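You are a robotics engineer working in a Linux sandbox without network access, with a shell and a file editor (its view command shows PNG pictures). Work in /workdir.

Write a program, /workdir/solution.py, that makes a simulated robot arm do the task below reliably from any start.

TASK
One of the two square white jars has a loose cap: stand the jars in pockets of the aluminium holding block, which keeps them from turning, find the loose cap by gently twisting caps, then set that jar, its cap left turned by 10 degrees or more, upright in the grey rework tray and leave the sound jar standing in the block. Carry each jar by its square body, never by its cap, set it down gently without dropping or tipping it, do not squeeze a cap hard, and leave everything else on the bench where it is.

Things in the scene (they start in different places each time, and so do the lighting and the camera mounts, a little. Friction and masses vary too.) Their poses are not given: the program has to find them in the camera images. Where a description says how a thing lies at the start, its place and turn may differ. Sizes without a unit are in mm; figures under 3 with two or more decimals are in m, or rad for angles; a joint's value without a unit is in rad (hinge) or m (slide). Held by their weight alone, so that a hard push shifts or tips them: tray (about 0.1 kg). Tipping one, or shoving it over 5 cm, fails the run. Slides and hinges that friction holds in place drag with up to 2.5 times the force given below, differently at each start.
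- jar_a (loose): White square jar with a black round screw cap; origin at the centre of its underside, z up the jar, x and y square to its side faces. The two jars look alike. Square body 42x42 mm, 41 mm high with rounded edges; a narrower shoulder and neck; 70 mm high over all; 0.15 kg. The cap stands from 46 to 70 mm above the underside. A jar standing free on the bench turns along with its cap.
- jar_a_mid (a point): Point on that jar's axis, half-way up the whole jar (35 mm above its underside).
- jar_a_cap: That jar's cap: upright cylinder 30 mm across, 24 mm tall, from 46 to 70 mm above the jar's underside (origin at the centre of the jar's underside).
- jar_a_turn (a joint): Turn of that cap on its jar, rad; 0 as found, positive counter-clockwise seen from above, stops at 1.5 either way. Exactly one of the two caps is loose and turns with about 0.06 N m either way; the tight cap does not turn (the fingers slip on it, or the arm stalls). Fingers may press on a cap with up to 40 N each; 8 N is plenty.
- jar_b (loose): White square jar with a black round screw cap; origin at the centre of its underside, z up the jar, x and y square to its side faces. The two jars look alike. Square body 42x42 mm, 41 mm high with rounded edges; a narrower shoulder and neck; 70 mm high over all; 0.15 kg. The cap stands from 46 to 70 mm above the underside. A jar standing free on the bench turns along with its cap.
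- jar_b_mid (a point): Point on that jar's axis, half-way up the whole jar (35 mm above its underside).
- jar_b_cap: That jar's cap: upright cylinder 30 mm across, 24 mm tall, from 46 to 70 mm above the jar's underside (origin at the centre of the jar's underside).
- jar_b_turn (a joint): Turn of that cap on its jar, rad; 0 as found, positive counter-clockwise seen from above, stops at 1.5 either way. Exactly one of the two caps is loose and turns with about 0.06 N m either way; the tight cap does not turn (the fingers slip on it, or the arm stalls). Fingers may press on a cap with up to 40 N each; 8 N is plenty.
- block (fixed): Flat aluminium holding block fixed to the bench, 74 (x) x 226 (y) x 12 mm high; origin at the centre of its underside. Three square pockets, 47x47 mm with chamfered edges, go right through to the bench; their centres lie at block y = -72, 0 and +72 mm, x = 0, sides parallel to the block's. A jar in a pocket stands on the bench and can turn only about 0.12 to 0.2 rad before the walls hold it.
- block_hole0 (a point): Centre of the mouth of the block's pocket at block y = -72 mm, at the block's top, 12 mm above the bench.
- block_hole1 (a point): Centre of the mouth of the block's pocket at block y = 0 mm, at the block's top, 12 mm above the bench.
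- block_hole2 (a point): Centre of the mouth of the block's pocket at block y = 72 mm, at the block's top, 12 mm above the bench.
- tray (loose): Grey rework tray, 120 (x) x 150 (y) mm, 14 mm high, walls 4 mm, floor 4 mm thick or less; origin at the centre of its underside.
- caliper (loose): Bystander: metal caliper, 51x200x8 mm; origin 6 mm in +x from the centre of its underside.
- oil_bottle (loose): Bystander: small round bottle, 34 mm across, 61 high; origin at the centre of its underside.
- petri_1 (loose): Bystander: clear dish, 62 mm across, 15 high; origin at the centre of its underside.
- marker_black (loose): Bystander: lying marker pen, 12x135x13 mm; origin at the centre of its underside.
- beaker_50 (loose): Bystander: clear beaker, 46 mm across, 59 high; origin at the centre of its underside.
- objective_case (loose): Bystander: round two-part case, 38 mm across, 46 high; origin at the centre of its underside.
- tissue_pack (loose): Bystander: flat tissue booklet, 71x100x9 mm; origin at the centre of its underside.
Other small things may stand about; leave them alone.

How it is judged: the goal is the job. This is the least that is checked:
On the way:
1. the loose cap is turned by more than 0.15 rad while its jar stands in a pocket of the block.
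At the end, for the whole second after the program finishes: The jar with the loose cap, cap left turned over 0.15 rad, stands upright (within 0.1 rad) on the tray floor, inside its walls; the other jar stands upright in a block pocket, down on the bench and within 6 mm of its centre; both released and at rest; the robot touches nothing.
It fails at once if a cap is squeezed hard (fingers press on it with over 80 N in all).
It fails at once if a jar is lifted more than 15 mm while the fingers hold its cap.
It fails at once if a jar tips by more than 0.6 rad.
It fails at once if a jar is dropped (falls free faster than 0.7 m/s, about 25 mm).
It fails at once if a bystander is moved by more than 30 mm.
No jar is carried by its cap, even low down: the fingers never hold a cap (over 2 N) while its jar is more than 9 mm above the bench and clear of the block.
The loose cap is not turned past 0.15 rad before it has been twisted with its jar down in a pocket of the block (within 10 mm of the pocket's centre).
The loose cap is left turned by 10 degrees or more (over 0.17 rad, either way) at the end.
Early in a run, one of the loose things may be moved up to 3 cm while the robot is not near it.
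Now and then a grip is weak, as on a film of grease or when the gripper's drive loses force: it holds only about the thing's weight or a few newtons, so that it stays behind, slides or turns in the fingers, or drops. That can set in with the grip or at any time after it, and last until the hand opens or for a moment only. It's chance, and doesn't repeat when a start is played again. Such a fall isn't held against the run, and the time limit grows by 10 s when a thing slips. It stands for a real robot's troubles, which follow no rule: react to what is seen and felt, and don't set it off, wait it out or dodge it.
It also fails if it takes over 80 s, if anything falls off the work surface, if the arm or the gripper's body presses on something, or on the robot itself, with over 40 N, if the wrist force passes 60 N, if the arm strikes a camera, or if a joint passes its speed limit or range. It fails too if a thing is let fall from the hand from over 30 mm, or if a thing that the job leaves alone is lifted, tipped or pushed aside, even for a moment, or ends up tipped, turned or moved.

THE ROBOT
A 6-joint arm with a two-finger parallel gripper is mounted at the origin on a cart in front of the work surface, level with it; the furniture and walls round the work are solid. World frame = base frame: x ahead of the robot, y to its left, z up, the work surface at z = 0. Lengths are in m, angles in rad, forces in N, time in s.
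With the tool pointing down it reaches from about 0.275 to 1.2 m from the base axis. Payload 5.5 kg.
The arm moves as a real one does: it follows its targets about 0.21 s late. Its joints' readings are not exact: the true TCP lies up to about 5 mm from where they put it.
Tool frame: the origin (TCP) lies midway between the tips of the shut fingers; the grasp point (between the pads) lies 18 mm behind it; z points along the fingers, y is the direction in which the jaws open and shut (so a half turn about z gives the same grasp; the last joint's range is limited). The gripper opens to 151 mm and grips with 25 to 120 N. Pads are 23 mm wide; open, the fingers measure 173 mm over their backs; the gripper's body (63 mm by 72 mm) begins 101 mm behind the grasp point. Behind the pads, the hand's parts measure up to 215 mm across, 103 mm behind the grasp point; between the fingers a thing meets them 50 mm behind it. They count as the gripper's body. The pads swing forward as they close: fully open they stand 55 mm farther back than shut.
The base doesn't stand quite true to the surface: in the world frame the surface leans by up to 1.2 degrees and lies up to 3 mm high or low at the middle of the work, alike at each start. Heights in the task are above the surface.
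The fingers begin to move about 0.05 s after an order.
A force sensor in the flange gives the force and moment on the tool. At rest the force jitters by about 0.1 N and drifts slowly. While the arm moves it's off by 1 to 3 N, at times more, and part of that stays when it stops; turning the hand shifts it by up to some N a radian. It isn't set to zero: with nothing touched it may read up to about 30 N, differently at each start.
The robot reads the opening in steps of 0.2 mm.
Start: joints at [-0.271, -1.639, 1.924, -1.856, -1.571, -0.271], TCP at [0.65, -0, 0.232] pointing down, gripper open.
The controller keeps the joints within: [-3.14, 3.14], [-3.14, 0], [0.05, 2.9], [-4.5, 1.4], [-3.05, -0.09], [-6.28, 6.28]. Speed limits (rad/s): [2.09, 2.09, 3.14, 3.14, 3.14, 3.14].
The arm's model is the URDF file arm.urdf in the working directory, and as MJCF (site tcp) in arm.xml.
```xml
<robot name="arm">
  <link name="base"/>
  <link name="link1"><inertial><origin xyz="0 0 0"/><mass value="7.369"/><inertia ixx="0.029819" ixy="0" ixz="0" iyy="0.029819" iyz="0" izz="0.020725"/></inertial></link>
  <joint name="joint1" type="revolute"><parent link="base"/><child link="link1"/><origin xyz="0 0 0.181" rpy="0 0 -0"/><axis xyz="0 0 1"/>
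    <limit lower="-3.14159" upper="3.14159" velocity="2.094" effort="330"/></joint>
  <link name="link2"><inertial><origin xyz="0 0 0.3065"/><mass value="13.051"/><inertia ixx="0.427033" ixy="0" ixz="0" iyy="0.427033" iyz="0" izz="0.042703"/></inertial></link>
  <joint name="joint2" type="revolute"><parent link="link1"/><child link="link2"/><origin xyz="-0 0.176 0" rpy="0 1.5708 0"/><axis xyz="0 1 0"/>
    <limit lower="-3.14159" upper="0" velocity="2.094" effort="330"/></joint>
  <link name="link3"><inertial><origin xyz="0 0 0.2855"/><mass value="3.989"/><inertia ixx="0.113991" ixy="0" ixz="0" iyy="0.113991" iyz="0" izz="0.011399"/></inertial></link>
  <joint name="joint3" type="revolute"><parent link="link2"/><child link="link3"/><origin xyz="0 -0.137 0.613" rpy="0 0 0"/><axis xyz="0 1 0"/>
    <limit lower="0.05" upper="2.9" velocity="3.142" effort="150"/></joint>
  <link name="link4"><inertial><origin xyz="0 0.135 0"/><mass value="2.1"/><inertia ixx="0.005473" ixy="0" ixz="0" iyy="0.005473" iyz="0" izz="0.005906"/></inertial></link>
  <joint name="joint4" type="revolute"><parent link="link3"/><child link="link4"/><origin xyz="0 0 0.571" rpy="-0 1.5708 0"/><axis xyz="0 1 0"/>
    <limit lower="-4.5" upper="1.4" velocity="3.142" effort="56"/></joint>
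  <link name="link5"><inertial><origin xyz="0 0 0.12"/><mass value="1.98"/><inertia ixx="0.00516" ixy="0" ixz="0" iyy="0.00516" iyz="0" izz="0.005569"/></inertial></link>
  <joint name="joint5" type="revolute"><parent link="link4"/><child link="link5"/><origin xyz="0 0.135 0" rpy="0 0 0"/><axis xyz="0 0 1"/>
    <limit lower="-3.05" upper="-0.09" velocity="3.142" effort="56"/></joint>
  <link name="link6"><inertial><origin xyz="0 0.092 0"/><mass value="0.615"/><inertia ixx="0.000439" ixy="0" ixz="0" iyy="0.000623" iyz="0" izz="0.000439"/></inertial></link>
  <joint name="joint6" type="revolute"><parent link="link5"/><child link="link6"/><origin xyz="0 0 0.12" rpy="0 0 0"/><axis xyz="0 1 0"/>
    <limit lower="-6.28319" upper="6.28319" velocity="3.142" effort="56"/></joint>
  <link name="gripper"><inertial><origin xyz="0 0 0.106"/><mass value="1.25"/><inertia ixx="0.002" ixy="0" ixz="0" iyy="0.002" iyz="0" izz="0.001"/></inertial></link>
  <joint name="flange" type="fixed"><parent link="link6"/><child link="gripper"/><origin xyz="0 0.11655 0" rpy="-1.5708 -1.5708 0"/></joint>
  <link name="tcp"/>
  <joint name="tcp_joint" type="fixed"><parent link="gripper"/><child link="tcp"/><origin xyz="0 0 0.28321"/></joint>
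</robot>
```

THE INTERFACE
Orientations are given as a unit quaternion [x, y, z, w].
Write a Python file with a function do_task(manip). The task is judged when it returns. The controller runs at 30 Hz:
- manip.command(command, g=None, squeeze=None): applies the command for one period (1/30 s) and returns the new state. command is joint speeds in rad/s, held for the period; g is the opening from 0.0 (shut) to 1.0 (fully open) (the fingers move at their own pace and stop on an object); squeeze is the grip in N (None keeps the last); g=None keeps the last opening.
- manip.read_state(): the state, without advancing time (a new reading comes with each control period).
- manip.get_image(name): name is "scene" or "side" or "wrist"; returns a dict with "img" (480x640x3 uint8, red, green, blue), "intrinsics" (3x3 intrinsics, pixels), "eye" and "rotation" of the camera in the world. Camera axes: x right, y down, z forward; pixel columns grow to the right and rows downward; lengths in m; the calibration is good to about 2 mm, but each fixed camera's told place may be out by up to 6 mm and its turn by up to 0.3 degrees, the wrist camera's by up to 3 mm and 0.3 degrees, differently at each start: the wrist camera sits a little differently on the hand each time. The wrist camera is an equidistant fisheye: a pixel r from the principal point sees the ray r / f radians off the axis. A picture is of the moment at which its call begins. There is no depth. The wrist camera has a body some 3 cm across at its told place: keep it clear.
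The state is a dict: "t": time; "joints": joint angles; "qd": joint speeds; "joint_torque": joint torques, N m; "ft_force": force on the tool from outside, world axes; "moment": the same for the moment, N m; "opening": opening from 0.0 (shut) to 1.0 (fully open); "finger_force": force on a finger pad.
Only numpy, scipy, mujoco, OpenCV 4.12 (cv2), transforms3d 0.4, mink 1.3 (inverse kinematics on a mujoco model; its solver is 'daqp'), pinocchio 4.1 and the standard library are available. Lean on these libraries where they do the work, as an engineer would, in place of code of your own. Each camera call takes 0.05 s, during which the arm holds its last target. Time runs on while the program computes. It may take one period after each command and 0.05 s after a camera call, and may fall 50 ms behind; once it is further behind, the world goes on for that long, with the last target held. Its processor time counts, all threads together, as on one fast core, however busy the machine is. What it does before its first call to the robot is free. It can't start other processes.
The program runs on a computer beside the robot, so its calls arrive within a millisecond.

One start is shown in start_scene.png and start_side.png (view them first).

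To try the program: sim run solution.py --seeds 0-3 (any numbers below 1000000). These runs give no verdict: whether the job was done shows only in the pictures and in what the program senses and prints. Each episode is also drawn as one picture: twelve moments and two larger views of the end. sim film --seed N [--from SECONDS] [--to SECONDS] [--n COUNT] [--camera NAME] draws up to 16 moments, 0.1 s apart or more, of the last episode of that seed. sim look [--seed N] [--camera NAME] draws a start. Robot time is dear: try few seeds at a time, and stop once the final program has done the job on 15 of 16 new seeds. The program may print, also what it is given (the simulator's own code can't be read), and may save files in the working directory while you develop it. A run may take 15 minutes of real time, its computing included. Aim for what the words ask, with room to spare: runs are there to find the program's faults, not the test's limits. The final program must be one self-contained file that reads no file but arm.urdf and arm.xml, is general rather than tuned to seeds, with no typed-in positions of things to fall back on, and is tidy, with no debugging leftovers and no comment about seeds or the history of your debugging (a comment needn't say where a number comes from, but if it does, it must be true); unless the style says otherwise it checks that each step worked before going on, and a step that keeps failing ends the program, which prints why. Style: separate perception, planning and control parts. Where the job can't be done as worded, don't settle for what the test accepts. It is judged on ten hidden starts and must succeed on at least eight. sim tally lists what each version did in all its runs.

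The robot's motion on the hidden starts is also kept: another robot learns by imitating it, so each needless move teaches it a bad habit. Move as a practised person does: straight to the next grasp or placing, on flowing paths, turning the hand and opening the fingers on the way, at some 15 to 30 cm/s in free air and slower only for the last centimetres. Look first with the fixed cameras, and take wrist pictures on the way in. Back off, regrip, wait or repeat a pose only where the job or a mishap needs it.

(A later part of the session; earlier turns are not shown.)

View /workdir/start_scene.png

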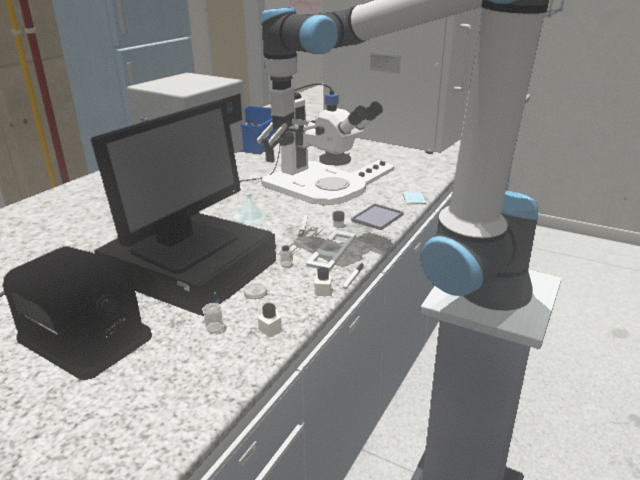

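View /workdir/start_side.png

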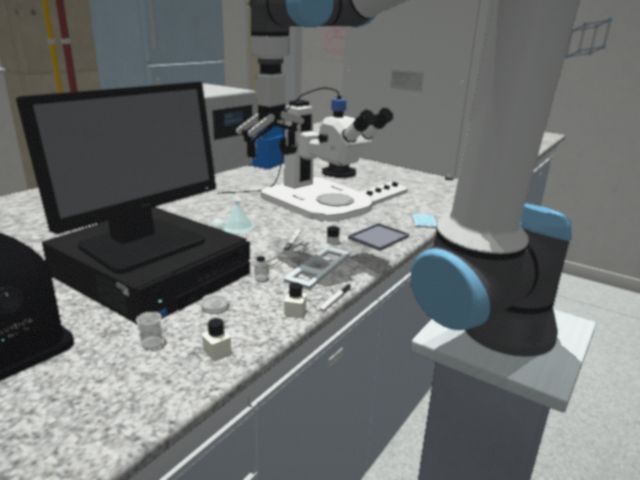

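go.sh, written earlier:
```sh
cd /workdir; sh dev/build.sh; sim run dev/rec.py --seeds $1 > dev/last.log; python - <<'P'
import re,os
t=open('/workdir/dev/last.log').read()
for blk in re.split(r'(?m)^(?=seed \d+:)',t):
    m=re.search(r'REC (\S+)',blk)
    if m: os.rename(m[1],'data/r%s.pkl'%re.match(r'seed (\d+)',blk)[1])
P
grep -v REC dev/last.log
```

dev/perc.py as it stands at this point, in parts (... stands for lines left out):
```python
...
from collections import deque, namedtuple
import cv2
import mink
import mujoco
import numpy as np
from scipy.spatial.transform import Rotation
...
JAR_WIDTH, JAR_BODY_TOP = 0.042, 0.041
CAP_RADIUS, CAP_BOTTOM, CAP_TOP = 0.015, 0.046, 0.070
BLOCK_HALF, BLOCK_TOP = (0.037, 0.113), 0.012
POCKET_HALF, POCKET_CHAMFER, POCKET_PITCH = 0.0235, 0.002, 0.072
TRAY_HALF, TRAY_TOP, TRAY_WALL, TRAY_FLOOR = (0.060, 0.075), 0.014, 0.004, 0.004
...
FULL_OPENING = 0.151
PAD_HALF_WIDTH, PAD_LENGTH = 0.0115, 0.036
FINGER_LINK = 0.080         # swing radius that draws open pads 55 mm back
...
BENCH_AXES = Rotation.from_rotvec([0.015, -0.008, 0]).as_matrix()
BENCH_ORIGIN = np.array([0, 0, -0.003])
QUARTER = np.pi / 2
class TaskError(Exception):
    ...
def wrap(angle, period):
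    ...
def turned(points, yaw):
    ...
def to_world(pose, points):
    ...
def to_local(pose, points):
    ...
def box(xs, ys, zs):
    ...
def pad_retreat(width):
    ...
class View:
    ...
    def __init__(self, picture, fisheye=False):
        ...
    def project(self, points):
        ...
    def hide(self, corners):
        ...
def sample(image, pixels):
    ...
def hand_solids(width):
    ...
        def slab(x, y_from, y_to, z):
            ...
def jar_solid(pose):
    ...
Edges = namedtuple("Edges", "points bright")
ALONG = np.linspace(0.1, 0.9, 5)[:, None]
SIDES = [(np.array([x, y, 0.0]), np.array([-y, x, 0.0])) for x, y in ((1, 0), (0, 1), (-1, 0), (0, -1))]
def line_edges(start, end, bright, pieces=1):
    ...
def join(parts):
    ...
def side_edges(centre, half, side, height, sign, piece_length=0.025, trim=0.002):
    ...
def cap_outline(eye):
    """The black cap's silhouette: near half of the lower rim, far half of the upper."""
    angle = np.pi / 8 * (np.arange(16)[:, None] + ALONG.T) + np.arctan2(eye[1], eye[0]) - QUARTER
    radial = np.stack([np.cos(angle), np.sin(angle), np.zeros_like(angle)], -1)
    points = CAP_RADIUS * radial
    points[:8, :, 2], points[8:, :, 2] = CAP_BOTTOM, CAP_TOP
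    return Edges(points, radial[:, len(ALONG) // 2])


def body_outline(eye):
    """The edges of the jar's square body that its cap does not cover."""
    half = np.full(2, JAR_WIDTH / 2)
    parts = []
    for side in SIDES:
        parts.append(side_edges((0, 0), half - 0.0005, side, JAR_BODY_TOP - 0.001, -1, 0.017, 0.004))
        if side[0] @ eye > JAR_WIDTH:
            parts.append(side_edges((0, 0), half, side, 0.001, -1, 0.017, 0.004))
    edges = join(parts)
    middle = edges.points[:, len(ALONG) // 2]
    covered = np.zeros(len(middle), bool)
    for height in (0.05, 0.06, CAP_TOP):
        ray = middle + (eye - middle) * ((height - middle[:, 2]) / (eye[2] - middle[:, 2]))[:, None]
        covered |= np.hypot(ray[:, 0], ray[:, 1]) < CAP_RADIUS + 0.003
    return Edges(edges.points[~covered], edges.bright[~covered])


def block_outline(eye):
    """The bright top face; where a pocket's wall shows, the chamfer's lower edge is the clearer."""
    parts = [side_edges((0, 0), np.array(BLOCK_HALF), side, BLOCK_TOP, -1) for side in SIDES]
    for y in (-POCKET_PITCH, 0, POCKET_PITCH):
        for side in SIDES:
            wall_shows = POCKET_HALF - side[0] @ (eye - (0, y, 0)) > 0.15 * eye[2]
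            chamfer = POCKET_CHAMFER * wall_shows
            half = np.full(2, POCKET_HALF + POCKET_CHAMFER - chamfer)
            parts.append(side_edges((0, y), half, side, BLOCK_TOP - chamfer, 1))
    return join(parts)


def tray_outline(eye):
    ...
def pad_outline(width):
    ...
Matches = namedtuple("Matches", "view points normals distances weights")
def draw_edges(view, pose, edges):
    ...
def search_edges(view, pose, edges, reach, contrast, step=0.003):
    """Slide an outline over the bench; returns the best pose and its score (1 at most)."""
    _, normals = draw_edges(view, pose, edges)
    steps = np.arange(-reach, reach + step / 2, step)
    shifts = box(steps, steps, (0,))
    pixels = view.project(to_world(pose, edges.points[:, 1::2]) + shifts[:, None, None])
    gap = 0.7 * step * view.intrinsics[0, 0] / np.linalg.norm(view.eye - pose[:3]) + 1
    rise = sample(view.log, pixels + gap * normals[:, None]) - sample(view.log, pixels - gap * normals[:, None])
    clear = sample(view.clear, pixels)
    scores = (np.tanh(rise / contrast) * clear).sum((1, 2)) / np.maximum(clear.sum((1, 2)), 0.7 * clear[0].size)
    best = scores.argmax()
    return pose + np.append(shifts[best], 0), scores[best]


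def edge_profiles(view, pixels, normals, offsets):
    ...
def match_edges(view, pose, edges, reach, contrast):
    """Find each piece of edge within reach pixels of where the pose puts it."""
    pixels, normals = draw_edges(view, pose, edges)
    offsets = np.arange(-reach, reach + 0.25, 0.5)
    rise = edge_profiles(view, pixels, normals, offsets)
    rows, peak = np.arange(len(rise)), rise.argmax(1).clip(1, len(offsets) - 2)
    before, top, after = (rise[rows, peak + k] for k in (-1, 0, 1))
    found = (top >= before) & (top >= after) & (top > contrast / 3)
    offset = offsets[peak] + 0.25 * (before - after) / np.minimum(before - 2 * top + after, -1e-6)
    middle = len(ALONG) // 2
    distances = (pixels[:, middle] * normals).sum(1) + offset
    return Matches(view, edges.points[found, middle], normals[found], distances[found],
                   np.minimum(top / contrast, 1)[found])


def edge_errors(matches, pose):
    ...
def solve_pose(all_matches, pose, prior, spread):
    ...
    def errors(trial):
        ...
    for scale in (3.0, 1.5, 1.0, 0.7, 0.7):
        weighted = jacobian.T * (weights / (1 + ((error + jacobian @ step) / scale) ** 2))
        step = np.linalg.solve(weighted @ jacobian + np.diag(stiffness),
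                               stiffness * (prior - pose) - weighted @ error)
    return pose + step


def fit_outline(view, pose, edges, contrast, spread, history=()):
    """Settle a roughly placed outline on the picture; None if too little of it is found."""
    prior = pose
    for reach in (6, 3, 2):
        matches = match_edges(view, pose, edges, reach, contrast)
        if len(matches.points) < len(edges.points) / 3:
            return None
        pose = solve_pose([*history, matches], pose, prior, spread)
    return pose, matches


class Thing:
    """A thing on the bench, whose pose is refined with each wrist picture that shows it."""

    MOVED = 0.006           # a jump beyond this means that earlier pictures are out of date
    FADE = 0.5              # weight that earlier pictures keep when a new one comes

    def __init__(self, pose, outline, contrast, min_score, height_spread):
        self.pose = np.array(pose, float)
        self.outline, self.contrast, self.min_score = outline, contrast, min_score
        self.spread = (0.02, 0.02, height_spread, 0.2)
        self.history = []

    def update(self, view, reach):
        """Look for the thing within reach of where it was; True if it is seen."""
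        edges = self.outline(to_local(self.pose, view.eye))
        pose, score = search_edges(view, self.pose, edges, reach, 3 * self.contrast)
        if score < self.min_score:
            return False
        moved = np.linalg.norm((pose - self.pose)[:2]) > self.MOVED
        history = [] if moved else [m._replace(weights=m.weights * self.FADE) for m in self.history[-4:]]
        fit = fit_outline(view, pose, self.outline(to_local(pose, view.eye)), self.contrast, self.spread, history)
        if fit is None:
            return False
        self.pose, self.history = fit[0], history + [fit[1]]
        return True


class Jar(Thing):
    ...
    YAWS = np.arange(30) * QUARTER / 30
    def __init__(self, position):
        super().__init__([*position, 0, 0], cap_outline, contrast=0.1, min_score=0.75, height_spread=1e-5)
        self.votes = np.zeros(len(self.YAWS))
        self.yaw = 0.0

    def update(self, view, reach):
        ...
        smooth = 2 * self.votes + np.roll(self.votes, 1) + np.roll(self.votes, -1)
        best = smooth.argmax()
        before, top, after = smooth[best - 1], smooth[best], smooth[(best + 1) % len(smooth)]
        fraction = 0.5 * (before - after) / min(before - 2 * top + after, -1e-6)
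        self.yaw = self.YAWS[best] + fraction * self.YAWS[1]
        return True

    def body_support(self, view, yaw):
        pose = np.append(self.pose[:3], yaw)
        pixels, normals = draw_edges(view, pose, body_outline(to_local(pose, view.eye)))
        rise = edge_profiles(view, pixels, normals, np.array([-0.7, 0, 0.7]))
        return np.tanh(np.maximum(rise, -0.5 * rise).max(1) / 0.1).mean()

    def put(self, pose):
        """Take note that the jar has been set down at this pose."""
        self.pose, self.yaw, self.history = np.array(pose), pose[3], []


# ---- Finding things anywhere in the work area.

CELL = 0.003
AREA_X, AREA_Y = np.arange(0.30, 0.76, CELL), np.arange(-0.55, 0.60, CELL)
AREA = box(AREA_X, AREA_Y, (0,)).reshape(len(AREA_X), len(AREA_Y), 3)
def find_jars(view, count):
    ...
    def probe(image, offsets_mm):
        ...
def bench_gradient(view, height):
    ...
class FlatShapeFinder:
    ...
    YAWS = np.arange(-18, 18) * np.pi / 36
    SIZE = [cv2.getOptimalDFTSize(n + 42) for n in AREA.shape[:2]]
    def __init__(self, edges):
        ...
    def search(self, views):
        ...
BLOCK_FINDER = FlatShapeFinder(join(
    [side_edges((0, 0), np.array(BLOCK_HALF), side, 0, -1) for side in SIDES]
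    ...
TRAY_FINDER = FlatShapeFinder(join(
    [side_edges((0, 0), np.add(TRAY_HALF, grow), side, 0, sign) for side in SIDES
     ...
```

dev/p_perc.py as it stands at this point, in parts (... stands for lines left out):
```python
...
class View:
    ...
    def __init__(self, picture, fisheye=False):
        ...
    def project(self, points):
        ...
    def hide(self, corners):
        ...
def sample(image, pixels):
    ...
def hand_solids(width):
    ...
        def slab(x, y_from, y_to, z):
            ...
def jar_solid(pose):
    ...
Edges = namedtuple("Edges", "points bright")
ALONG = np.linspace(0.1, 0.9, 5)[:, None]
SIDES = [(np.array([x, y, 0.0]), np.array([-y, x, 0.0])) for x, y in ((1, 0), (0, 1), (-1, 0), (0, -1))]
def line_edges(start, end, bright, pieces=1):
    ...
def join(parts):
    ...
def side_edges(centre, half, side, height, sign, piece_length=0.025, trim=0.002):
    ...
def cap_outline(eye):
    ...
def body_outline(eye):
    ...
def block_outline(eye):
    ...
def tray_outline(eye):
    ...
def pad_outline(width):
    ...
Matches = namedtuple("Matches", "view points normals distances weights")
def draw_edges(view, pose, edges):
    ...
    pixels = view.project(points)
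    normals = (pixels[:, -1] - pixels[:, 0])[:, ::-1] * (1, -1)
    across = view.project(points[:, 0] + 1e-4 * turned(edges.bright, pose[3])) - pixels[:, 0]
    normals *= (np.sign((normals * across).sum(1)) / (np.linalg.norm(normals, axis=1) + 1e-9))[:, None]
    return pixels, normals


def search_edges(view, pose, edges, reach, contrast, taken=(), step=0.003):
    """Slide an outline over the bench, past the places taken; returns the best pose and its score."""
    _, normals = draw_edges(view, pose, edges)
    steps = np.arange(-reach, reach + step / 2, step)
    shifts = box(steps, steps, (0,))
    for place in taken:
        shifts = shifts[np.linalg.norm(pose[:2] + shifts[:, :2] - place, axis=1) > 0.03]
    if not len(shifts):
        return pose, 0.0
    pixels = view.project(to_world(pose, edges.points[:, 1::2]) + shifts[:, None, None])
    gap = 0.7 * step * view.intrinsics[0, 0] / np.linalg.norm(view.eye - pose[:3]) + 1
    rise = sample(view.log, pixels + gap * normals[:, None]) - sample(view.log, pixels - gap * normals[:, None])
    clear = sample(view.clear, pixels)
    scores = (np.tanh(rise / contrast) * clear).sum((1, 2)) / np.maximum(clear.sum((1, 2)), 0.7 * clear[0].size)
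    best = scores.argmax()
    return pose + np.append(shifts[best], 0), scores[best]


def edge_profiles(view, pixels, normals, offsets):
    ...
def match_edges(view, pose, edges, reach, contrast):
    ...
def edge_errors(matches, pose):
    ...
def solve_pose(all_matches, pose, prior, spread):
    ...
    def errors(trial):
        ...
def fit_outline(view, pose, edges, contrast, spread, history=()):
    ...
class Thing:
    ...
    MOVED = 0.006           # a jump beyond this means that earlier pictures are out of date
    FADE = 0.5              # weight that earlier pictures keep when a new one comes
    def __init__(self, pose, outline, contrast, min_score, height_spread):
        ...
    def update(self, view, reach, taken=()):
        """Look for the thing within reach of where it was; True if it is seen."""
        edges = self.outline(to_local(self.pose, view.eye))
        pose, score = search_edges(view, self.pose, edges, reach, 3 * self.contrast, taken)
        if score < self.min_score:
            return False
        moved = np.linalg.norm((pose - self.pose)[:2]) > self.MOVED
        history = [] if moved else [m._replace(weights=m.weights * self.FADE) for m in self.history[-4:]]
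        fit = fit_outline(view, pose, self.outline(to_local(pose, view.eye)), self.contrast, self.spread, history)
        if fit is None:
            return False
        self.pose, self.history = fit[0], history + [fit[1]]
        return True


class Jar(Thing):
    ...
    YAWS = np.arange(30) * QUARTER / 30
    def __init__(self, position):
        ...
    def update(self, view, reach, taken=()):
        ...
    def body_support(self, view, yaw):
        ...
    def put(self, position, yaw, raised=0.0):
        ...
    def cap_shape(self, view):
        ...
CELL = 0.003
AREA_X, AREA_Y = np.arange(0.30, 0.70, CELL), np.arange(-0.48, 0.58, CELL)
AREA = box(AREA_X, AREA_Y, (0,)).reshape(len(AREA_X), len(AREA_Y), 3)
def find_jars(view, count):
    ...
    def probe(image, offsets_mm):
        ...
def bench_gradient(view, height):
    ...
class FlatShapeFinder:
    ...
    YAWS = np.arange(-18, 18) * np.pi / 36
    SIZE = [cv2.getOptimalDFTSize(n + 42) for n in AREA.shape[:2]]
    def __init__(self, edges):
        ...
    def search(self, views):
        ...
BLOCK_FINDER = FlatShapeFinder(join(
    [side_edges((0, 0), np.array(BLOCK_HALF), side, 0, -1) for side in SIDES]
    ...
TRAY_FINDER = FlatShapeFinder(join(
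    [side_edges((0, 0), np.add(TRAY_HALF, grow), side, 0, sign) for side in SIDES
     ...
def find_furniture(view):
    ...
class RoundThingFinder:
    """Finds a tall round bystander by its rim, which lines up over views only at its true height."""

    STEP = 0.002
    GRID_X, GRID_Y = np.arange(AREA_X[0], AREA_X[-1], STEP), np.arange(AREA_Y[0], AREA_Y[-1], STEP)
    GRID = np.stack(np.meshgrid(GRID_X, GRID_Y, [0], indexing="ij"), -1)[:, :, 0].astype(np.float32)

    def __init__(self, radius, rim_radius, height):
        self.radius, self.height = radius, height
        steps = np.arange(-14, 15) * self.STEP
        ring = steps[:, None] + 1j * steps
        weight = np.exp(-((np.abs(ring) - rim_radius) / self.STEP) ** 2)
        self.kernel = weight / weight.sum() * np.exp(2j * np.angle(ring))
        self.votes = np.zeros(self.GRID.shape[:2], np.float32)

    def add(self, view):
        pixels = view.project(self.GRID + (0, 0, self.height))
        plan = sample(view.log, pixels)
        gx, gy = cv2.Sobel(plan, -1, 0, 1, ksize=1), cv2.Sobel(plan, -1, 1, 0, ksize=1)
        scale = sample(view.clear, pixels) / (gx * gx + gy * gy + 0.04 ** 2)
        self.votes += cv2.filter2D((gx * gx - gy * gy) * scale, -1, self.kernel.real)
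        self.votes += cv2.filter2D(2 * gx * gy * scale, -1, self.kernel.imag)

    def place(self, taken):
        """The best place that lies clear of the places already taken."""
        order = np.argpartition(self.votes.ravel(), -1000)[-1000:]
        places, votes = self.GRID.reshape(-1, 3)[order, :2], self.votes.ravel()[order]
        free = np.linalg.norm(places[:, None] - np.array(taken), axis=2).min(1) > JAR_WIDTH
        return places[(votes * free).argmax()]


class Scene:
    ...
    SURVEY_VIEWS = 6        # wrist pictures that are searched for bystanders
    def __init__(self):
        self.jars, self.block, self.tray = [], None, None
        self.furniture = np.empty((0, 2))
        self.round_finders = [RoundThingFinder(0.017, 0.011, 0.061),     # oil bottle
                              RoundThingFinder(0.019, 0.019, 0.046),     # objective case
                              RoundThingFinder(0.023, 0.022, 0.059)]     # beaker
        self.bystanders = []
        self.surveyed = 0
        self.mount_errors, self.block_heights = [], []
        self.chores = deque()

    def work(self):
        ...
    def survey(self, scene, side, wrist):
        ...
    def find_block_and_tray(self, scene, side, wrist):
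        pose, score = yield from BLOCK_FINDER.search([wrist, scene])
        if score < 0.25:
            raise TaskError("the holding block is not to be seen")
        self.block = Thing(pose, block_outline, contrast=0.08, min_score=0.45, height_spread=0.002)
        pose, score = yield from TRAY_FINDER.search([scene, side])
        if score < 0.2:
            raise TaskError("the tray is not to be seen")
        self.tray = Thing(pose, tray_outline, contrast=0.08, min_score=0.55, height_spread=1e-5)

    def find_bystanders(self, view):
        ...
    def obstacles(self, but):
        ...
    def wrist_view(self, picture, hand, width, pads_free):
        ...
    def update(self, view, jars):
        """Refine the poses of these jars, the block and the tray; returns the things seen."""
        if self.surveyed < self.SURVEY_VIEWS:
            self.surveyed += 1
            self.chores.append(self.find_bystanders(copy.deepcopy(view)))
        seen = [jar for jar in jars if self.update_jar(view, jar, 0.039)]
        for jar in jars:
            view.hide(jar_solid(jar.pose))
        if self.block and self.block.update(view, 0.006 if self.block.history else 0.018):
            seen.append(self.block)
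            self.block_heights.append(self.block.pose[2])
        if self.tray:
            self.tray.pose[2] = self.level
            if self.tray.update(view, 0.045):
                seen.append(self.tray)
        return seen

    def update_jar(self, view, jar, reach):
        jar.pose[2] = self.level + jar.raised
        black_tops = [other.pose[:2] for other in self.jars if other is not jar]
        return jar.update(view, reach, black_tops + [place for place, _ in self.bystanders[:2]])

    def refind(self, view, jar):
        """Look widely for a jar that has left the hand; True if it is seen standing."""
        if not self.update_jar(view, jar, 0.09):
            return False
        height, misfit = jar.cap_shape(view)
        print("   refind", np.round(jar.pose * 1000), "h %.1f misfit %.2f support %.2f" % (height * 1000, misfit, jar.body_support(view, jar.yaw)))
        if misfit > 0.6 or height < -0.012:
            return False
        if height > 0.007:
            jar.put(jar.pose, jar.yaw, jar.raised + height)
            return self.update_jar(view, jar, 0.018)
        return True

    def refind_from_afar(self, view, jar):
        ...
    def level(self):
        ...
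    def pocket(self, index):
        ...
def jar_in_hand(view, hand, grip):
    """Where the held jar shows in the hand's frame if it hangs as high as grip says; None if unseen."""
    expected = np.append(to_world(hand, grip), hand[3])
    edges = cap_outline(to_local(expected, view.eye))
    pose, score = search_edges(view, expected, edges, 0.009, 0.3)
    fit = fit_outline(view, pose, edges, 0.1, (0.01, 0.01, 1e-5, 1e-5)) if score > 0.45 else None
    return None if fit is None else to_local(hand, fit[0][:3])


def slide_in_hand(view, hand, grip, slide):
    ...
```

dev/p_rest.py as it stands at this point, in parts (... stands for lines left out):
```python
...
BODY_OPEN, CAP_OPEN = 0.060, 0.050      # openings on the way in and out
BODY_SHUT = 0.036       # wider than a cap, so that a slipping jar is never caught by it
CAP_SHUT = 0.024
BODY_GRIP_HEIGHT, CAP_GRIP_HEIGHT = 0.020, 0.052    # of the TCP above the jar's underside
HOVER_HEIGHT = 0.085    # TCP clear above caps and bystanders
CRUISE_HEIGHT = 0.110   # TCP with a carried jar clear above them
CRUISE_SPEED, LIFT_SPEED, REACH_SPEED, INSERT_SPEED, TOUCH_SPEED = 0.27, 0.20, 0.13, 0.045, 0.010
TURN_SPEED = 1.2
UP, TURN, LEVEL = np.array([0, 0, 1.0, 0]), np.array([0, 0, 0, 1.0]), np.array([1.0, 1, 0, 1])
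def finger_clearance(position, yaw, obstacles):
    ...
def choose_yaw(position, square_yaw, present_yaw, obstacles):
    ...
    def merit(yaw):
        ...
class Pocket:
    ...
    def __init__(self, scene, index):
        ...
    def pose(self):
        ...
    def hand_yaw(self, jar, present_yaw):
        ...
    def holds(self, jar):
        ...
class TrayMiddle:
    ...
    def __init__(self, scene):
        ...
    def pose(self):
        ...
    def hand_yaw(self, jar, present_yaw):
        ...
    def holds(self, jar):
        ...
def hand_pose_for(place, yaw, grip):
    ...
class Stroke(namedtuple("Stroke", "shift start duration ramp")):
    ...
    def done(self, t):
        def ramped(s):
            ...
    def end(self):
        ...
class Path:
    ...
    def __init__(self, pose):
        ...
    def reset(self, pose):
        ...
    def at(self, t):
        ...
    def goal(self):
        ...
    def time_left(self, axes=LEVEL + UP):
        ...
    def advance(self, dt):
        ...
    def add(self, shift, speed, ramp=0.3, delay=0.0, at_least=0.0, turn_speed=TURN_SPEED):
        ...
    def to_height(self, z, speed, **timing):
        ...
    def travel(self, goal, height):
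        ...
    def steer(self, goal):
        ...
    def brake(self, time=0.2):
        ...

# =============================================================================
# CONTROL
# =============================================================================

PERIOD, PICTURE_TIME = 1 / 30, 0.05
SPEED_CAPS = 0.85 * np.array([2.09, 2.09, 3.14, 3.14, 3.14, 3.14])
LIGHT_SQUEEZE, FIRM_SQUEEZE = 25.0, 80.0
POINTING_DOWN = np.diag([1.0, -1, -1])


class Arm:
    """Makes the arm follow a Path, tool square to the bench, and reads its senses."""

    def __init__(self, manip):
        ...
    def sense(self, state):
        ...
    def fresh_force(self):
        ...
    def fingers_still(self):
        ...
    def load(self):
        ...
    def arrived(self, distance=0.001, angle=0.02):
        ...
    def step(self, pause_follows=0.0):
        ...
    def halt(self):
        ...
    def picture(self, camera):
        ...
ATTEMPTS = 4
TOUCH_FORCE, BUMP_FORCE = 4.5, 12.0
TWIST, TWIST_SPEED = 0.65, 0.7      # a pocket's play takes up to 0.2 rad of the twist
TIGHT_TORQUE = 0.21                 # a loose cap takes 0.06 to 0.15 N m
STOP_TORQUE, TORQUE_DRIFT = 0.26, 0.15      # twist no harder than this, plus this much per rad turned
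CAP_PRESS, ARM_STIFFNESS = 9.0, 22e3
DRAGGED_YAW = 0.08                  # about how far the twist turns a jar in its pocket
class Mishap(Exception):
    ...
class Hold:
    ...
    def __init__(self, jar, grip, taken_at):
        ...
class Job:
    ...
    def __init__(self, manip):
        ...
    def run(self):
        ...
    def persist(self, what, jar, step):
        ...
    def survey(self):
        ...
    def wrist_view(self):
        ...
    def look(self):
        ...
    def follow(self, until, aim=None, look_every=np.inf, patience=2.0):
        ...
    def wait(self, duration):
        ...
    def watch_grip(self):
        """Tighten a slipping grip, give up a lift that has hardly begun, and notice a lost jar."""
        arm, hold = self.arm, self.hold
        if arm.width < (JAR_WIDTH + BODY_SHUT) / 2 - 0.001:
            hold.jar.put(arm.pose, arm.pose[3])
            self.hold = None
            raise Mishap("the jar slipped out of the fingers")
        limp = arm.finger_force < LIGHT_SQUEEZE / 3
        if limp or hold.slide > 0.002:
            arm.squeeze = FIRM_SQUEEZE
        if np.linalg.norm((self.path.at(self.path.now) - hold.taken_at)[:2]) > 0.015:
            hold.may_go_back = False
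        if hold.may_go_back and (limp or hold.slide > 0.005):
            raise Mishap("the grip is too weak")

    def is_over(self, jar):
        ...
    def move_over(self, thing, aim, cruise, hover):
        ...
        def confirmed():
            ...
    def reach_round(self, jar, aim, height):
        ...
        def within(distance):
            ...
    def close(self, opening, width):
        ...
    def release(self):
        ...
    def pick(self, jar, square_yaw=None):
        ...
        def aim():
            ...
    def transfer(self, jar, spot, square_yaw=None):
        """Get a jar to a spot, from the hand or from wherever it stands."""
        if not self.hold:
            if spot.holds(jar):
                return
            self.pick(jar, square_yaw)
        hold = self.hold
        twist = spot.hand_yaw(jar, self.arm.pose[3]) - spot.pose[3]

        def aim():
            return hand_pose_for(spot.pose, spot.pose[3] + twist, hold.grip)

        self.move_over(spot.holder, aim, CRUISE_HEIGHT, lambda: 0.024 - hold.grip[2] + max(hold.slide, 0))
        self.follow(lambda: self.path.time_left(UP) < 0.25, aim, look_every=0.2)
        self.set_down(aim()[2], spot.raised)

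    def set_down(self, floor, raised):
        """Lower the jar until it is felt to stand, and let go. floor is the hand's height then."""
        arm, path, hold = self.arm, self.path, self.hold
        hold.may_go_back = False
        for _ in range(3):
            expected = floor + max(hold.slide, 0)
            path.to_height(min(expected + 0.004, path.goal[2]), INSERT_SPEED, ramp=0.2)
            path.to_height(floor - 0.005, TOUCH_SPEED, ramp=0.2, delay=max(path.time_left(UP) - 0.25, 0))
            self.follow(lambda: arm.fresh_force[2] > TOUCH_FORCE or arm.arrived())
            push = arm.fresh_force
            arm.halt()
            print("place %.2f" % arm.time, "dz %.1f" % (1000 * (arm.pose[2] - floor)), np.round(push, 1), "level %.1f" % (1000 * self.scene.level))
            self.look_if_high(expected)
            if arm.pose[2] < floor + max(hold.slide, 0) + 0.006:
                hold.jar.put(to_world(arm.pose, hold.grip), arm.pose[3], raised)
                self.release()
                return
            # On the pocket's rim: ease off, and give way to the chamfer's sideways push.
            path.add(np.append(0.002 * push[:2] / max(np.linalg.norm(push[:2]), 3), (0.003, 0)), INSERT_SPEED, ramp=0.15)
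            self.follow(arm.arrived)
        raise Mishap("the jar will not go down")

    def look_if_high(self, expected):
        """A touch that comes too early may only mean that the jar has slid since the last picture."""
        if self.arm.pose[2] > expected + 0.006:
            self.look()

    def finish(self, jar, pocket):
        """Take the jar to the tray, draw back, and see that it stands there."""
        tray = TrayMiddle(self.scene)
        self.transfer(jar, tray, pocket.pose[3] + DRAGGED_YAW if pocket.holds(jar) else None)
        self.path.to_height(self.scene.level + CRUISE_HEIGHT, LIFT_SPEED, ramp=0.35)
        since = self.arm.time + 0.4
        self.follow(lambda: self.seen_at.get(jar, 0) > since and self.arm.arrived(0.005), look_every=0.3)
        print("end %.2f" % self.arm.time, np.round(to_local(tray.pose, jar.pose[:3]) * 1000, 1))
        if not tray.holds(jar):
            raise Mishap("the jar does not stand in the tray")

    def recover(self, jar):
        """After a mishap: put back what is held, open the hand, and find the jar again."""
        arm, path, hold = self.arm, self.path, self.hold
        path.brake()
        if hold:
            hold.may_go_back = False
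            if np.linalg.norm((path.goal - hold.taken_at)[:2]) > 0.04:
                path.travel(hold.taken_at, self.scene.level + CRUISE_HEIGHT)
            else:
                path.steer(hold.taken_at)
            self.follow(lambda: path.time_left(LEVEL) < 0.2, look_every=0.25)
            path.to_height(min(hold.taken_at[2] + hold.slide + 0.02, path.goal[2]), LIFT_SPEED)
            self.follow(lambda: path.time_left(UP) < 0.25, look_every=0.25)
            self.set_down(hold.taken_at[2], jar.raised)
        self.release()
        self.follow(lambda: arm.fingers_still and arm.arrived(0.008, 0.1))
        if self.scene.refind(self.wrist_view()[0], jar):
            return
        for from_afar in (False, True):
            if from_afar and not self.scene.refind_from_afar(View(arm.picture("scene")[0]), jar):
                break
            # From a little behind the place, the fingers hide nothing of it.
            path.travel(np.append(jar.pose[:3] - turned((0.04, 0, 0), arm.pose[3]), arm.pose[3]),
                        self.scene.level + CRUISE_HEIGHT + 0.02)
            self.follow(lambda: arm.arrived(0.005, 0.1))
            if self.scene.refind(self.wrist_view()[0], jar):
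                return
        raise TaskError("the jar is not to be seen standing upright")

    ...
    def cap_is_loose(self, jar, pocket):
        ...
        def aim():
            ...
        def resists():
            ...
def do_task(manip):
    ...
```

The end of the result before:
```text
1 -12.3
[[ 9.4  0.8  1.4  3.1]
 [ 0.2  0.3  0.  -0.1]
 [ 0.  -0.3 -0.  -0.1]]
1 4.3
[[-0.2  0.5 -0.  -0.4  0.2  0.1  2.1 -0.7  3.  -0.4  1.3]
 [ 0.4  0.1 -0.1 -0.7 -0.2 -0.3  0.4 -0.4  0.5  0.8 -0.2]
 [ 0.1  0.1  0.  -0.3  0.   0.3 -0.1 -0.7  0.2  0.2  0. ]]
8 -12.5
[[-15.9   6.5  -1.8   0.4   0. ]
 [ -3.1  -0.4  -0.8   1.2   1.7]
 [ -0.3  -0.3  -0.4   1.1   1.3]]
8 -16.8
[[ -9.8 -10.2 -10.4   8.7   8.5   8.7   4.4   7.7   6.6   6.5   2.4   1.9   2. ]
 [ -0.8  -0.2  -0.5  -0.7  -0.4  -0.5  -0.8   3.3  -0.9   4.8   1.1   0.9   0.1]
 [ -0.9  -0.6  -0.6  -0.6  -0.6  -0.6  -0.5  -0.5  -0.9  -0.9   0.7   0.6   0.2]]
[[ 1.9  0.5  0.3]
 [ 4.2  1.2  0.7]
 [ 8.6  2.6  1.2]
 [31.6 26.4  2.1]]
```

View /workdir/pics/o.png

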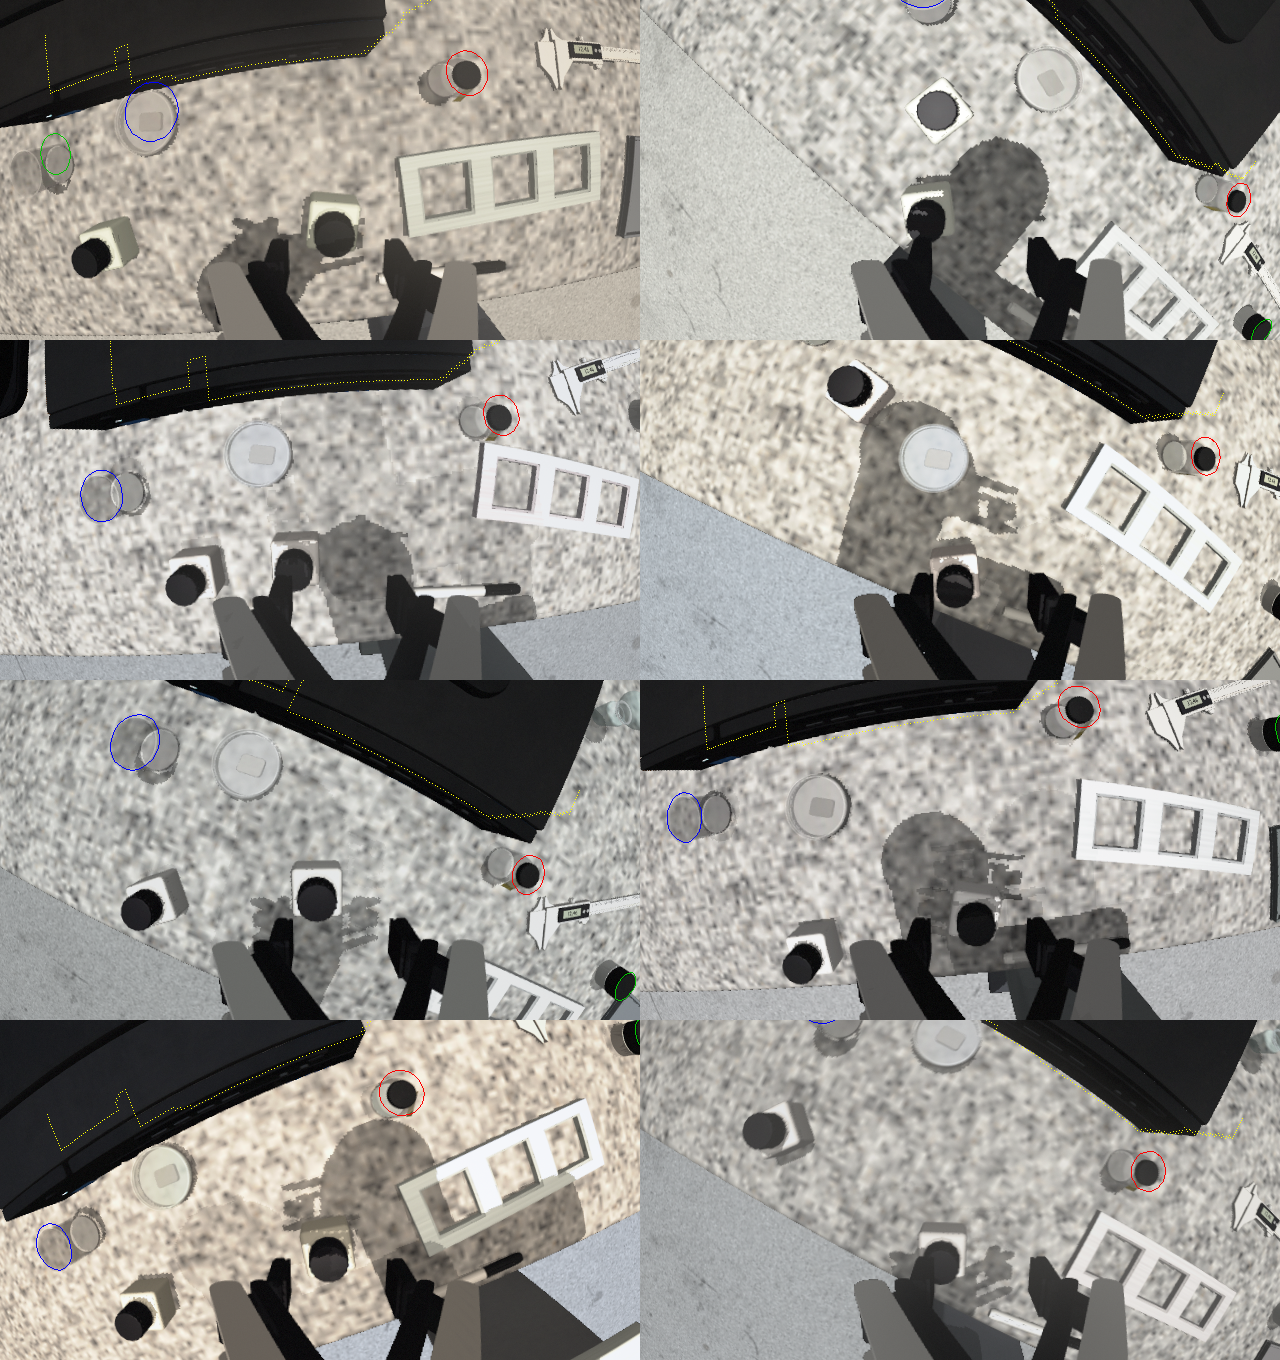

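```bash
cd /workdir/dev; python - <<'E'
def sub(t,a,b):
    assert a in t, a
    return t.replace(a,b)
p=open('p_perc.py').read()
p=sub(p,'''    points[:8, :, 2], points[8:, :, 2] = CAP_BOTTOM, CAP_TOP
''','''    points[:8, :, 2], points[8:, :, 2] = CAP_BOTTOM - 0.0015, CAP_TOP - 0.0025    # as the rims show in pictures
''')
a=p.index('def body_outline'); b=p.index('def block_outline')
p=p[:a]+'''def body_outline(eye):
    """The square body's top edges, and the foot of each face that the eye sees; three pieces to a line."""
    half = np.full(2, JAR_WIDTH / 2)
    tops = [side_edges((0, 0), half - 0.0005, side, JAR_BODY_TOP - 0.001, -1, 0.011, 0.004) for side in SIDES]
    feet = [side_edges((0, 0), half, side, 0.001, -1, 0.011, 0.004) for side in SIDES if side[0] @ eye > JAR_WIDTH]
    return join(tops + feet)


def behind_cap(points, eye):
    """Which points of a jar its cap hides from the eye."""
    heights = np.linspace(CAP_BOTTOM, CAP_TOP, 3)[:, None]
    rays = points + (eye - points) * ((heights - points[:, 2]) / (eye[2] - points[:, 2]))[..., None]
    return (np.hypot(rays[..., 0], rays[..., 1]) < CAP_RADIUS + 0.002).any(0)


'''+p[b:]
a=p.index('    def body_support'); b=p.index('    def put(')
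p=p[:a]+'''    def body_support(self, view, yaw):
        """How well straight edges in the picture line up with the body at this yaw."""
        pose = np.append(self.pose[:3], yaw)
        eye = to_local(pose, view.eye)
        edges = body_outline(eye)
        rise = edge_profiles(view, *draw_edges(view, pose, edges), np.arange(-2, 2.25, 0.5))
        rise = np.tanh(rise / 0.25) * ~behind_cap(edges.points[:, MIDDLE], eye)[:, None]
        lines = rise.reshape(-1, 3, rise.shape[1]).mean(1)
        return np.square(np.maximum(lines, -0.7 * lines).max(1)).sum()

'''+p[b:]
p=sub(p,"SIDES = [","MIDDLE = len(ALONG) // 2\nSIDES = [")
p=sub(p,"radial[:, len(ALONG) // 2]","radial[:, MIDDLE]")
p=sub(p,"    middle = len(ALONG) // 2\n","").replace("pixels[:, middle]","pixels[:, MIDDLE]").replace("[found, middle]","[found, MIDDLE]")
# share that must be visible
p=sub(p,'''def search_edges(view, pose, edges, reach, contrast, taken=(), step=0.003):
    """Slide an outline over the bench, past the places taken; returns the best pose and its score."""''','''def search_edges(view, pose, edges, reach, contrast, share, taken=(), step=0.003):
    """Slide an outline over the bench, past the places taken; returns the best pose and its score.

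    The score is 1 at most, and falls if less than this share of the outline is in sight.
    """''')
p=sub(p,"0.7 * clear[0].size","share * clear[0].size")
p=sub(p,"def fit_outline(view, pose, edges, contrast, spread, history=()):","def fit_outline(view, pose, edges, contrast, spread, history=(), share=0.7):")
p=sub(p,"< len(edges.points) / 3:","< 0.6 * share * len(edges.points):")
p=sub(p,"contrast, min_score, height_spread):","contrast, min_score, share, height_spread):")
p=sub(p,"self.outline, self.contrast, self.min_score = outline, contrast, min_score","self.outline, self.contrast, self.min_score, self.share = outline, contrast, min_score, share")
p=sub(p,"3 * self.contrast, taken)","3 * self.contrast, self.share, taken)")
p=sub(p,"        fit = fit_outline(view, pose, self.outline(to_local(pose, view.eye)), self.contrast, self.spread, history)","        edges = self.outline(to_local(pose, view.eye))\n        fit = fit_outline(view, pose, edges, self.contrast, self.spread, history, self.share)")
p=sub(p,"min_score=0.75, ","min_score=0.75, share=0.7, ")
p=sub(p,"min_score=0.45, ","min_score=0.4, share=0.35, ")
p=sub(p,"min_score=0.55, ","min_score=0.55, share=0.55, ")
p=sub(p,"edges, 0.009, 0.3)","edges, 0.009, 0.3, 0.7)")
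p=sub(p,"self.block.update(view, 0.006 if self.block.history else 0.018)","self.block.update(view, 0.003 if len(self.block.history) > 2 else 0.018)")
# round things
p=sub(p,'''    def __init__(self, radius, rim_radius, height):
        self.radius, self.height = radius, height''','''    def __init__(self, radius, rim_radius, height, black_top):
        self.radius, self.height, self.black_top = radius, height, black_top''')
p=sub(p,'''        self.votes += cv2.filter2D((gx * gx - gy * gy) * scale, -1, self.kernel.real)
        self.votes += cv2.filter2D(2 * gx * gy * scale, -1, self.kernel.imag)
''','''        roundness = (cv2.filter2D((gx * gx - gy * gy) * scale, -1, self.kernel.real)
                     + cv2.filter2D(2 * gx * gy * scale, -1, self.kernel.imag))
        black = plan < np.percentile(view.log[::8, ::8], 70) - 0.65
        self.votes += roundness * np.where(black == self.black_top, 1, 0.5)
''')
p=sub(p,'''RoundThingFinder(0.017, 0.011, 0.061),     # oil bottle
                              RoundThingFinder(0.019, 0.019, 0.046),     # objective case
                              RoundThingFinder(0.023, 0.022, 0.059)]     # beaker''','''RoundThingFinder(0.017, 0.011, 0.061, True),      # oil bottle
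                              RoundThingFinder(0.023, 0.022, 0.059, False),     # beaker
                              RoundThingFinder(0.019, 0.019, 0.046, True)]      # objective case''')
p=sub(p,".min(1) > JAR_WIDTH\n",".min(1) > 0.052\n")
p=sub(p,'''    def update_jar(self, view, jar, reach):
        jar.pose[2] = self.level + jar.raised
        black_tops = [other.pose[:2] for other in self.jars if other is not jar]
        return jar.update(view, reach, black_tops + [place for place, _ in self.bystanders[:2]])
''','''    def update_jar(self, view, jar, reach, taken=()):
        jar.pose[2] = self.level + jar.raised
        return jar.update(view, reach, [other.pose[:2] for other in self.jars if other is not jar] + list(taken))
''')
p=sub(p,"self.update_jar(view, jar, 0.09)","self.update_jar(view, jar, 0.09, [place for place, _ in self.bystanders])")
open('p_perc.py','w').write(p)

r=open('p_rest.py').read()
r=sub(r,"25.0, 80.0","25.0, 55.0")
r=sub(r,"if arm.width < (JAR_WIDTH + BODY_SHUT) / 2 - 0.001:","if arm.width < BODY_SHUT + 0.002 and arm.finger_force < LIGHT_SQUEEZE / 3:")
r=sub(r,'''        self.follow(lambda: self.path.time_left(UP) < 0.25, aim, look_every=0.2)
        self.set_down(aim()[2], spot.raised)

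    def set_down(self, floor, raised):
        """Lower the jar until it is felt to stand, and let go. floor is the hand's height then."""
        arm, path, hold = self.arm, self.path, self.hold
        hold.may_go_back = False
''','''        self.set_down(aim, spot.raised)

    def set_down(self, aim, raised):
        """Lower the jar until it is felt to stand, and let go. aim() is the hand's pose then."""
        arm, path, hold = self.arm, self.path, self.hold
        hold.may_go_back = False
        self.follow(lambda: path.time_left(UP) < 0.25, aim, look_every=0.2)
        floor = aim()[2]
''')
r=sub(r,'''            self.follow(lambda: arm.fresh_force[2] > TOUCH_FORCE or arm.arrived())
''','''            self.follow(lambda: arm.pose[2] < expected + 0.03 or touched(), aim, look_every=0.15)
            self.follow(lambda: arm.arrived() or touched())
''')
r=sub(r,'''        floor = aim()[2]
''','''        floor = aim()[2]

        def touched():
            return arm.fresh_force[2] > TOUCH_FORCE and arm.pose[2] < floor + max(hold.slide, 0) + 0.03

''')
r=sub(r,'''            self.look_if_high(expected)
''','''            if arm.pose[2] > expected + 0.006:
                self.look()         # the jar may just have slid since the last picture
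''')
a=r.index("    def look_if_high"); b=r.index("    def finish")
r=r[:a]+r[b:]
r=sub(r,'''        path.brake()
        if hold:
            hold.may_go_back = False
''','''        path.brake()
        if hold and (arm.pose - hold.taken_at)[2] - hold.slide > 0.003 or hold and not hold.may_go_back:
            hold.may_go_back = False
''').replace("if hold and (arm.pose - hold.taken_at)[2] - hold.slide > 0.003 or hold and not hold.may_go_back:","if hold and (not hold.may_go_back or (arm.pose - hold.taken_at)[2] - hold.slide > 0.003):")
r=sub(r,'''            self.follow(lambda: path.time_left(UP) < 0.25, look_every=0.25)
            self.set_down(hold.taken_at[2], jar.raised)''','''            self.set_down(lambda: hold.taken_at, jar.raised)''')
open('p_rest.py','w').write(r)
E
sh go.sh 1,8,12,13,14,16,17,19 | grep -v -e '  grip' -e printed -e drawn -e 'w 28' | sed 's/ peaks.*limit)://'
```

```text
seed 1: ran (22.33 s)
  {'wrist_N': 18.56, 'joint_speed': 0.34}
    pick 2.82 [4.623e+02 2.001e+02 1.000e-01] yaw -0.22 clear 99
      closed 3.08 w 41.1 f 27.0
    place 5.87 dz -0.2 [-2.6  0.8 14.1] level 0.1
    pick 9.12 [465.8 420.2   0. ] yaw 0.07 clear 55
      closed 9.38 w 41.1 f 27.3
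    place 13.40 dz -0.6 [-3.7  2.3 15.5] level -0.1
    twist 15.97 turn 0.60 press 1.2 -> 4.5 torque 0.109
    pick 16.97 [ 4.859e+02 -5.320e+01 -1.000e-01] yaw 0.16 clear 65
      closed 17.23 w 41.1 f 25.7
    place 19.98 dz -0.1 [-3.1  3.7 14.9] level -0.1
    end 21.03 [ 0.1 -0.1  0. ]
seed 8: ran (26.4 s)
  {'wrist_N': 17.3, 'joint_speed': 0.41}
    pick 2.92 [455.1 236.6   0.5] yaw -0.21 clear 85
      closed 3.18 w 41.1 f 27.0
    place 6.00 dz -1.0 [-5.1  0.4 15.5] level 0.9
    pick 9.22 [465.5 427.9   1. ] yaw -0.30 clear 43
      closed 9.48 w 41.1 f 27.1
    place 13.42 dz -0.3 [-3.1  1.3 15.2] level 1.0
    twist 15.25 turn 0.12 press 1.3 -> 9.7 torque 0.311
    twist 19.22 turn 0.60 press 5.8 -> 9.9 torque 0.132
    pick 19.98 [447.8 113.2   0.9] yaw 0.17 clear 64
      closed 20.25 w 41.1 f 26.3
    place 24.08 dz -0.2 [-0.2  0.3  5.1] level 0.6
    end 25.10 [-0.2  0.1  0. ]
seed 12: ran (23.27 s)
  {'wrist_N': 22.8, 'joint_speed': 0.34}
    pick 3.30 [4.795e+02 3.250e+02 3.000e-01] yaw -0.06 clear 39
      closed 3.57 w 41.1 f 27.2
    place 6.67 dz -0.6 [-3.9  0.1 14.2] level 0.5
    pick 9.92 [425.7 431.7   0.6] yaw 0.14 clear 55
      closed 10.18 w 41.1 f 27.1
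    place 14.20 dz -1.2 [-0.3  0.7  4.9] level 0.6
    twist 16.77 turn 0.60 press 1.3 -> 5.4 torque 0.062
    pick 17.77 [504.5 -24.7   0.7] yaw -0.10 clear 36
      closed 18.03 w 41.3 f 23.2
    place 20.95 dz -0.1 [-3.3  3.3 15.3] level 0.8
    end 21.97 [0.3 0.2 0. ]
seed 13: ran (22.83 s)
  {'wrist_N': 18.02, 'joint_speed': 0.34}
    pick 2.95 [444.5 215.4   1.1] yaw 0.33 clear 82
      closed 3.22 w 41.1 f 27.1
    place 6.03 dz -0.5 [-6.6  1.9 15.8] level 1.3
    pick 9.38 [412.5 418.8   1.3] yaw 0.06 clear 105
      closed 9.65 w 41.1 f 27.2
    place 13.67 dz -0.4 [-0.1  1.8  5.2] level 1.3
    twist 16.27 turn 0.60 press 4.5 -> 5.2 torque 0.064
    pick 17.27 [482.3 -53.    1.2] yaw -0.18 clear 55
      closed 17.53 w 41.3 f 24.8
    place 20.48 dz 0.2 [-1.6  4.  15.3] level 1.1
    end 21.53 [ 0.4 -0.1  0. ]
seed 14: ran (22.4 s)
  {'wrist_N': 18.14, 'joint_speed': 0.49}
    pick 2.92 [4.557e+02 2.248e+02 4.000e-01] yaw -0.58 clear 43
      closed 3.18 w 41.1 f 27.1
    place 6.08 dz -0.1 [-5.   0.8 16.1] level 0.6
    pick 9.23 [4.526e+02 3.874e+02 3.000e-01] yaw 0.05 clear 84
      closed 9.50 w 41.1 f 27.1
    place 13.37 dz -0.5 [-4.3  2.6 12.8] level 0.1
    twist 15.97 turn 0.60 press 0.9 -> 5.0 torque 0.075
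    pick 16.97 [ 5.772e+02 -3.510e+01  1.000e-01] yaw 0.32 clear 40
      closed 17.23 w 41.1 f 26.3
    place 20.08 dz 0.1 [-3.3  4.4 16.7] level 0.1
    end 21.10 [0.1 3.3 0. ]
seed 16: ran (23.23 s)
  {'wrist_N': 16.17, 'joint_speed': 0.34}
    pick 3.08 [411.  250.4   1.4] yaw 0.15 clear 55
      closed 3.35 w 41.1 f 26.8
    place 6.48 dz -0.4 [-4.6  1.3 14.3] level 1.3
    pick 9.88 [398.6 385.1   1.3] yaw -0.76 clear 72
      closed 10.15 w 41.1 f 27.1
    place 14.20 dz -0.2 [-2.3  2.8 14. ] level 1.1
    twist 16.77 turn 0.60 press 1.2 -> 7.4 torque 0.099
    pick 17.77 [492.2 -98.7   1.1] yaw -0.14 clear 56
      closed 18.03 w 41.1 f 26.2
    place 20.92 dz 0.2 [-2.1  2.5 14.6] level 1.0
    end 21.93 [-0.   3.2  0. ]
seed 17: ran (22.6 s)
  {'wrist_N': 16.79, 'joint_speed': 0.34}
    pick 3.02 [421.4 242.4   1.2] yaw 0.19 clear 22
      closed 3.28 w 41.1 f 26.9
    place 6.17 dz -0.9 [-1.4  0.4  5.1] level 1.8
    pick 9.28 [414.6 358.7   1.7] yaw 0.74 clear 134
      closed 9.55 w 41.1 f 27.0
    place 13.42 dz -0.0 [-3.3  1.9 13.8] level 1.6
    twist 16.02 turn 0.60 press 1.7 -> 7.5 torque 0.054
    pick 17.02 [492.7 -56.    1.6] yaw 0.12 clear 39
      closed 17.28 w 41.1 f 26.1
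    place 20.28 dz 0.1 [-2.1  3.5 15.6] level 1.4
    end 21.30 [ 0.4 -0.4  0. ]
seed 19: ran (23.03 s)
  {'wrist_N': 23.23, 'joint_speed': 0.34}
    pick 3.17 [410.3 274.    0.9] yaw -0.23 clear 82
      closed 3.43 w 41.1 f 26.9
    place 6.23 dz 1.6 [-2.7  1.  17.6] level 0.3
    pick 9.45 [4.712e+02 4.276e+02 1.000e-01] yaw 0.22 clear 65
      closed 9.72 w 41.1 f 27.2
    place 13.72 dz -1.3 [-3.3  1.3 13.3] level 0.0
    twist 16.32 turn 0.60 press 1.6 -> 6.9 torque 0.133
    pick 17.32 [ 4.758e+02 -3.010e+01  1.000e-01] yaw -0.11 clear 65
      closed 17.58 w 41.7 f 22.9
    place 20.72 dz -0.1 [-1.4  2.  11.9] level 0.1
    end 21.73 [ 0.3 -0.8  0. ]
8 run
```

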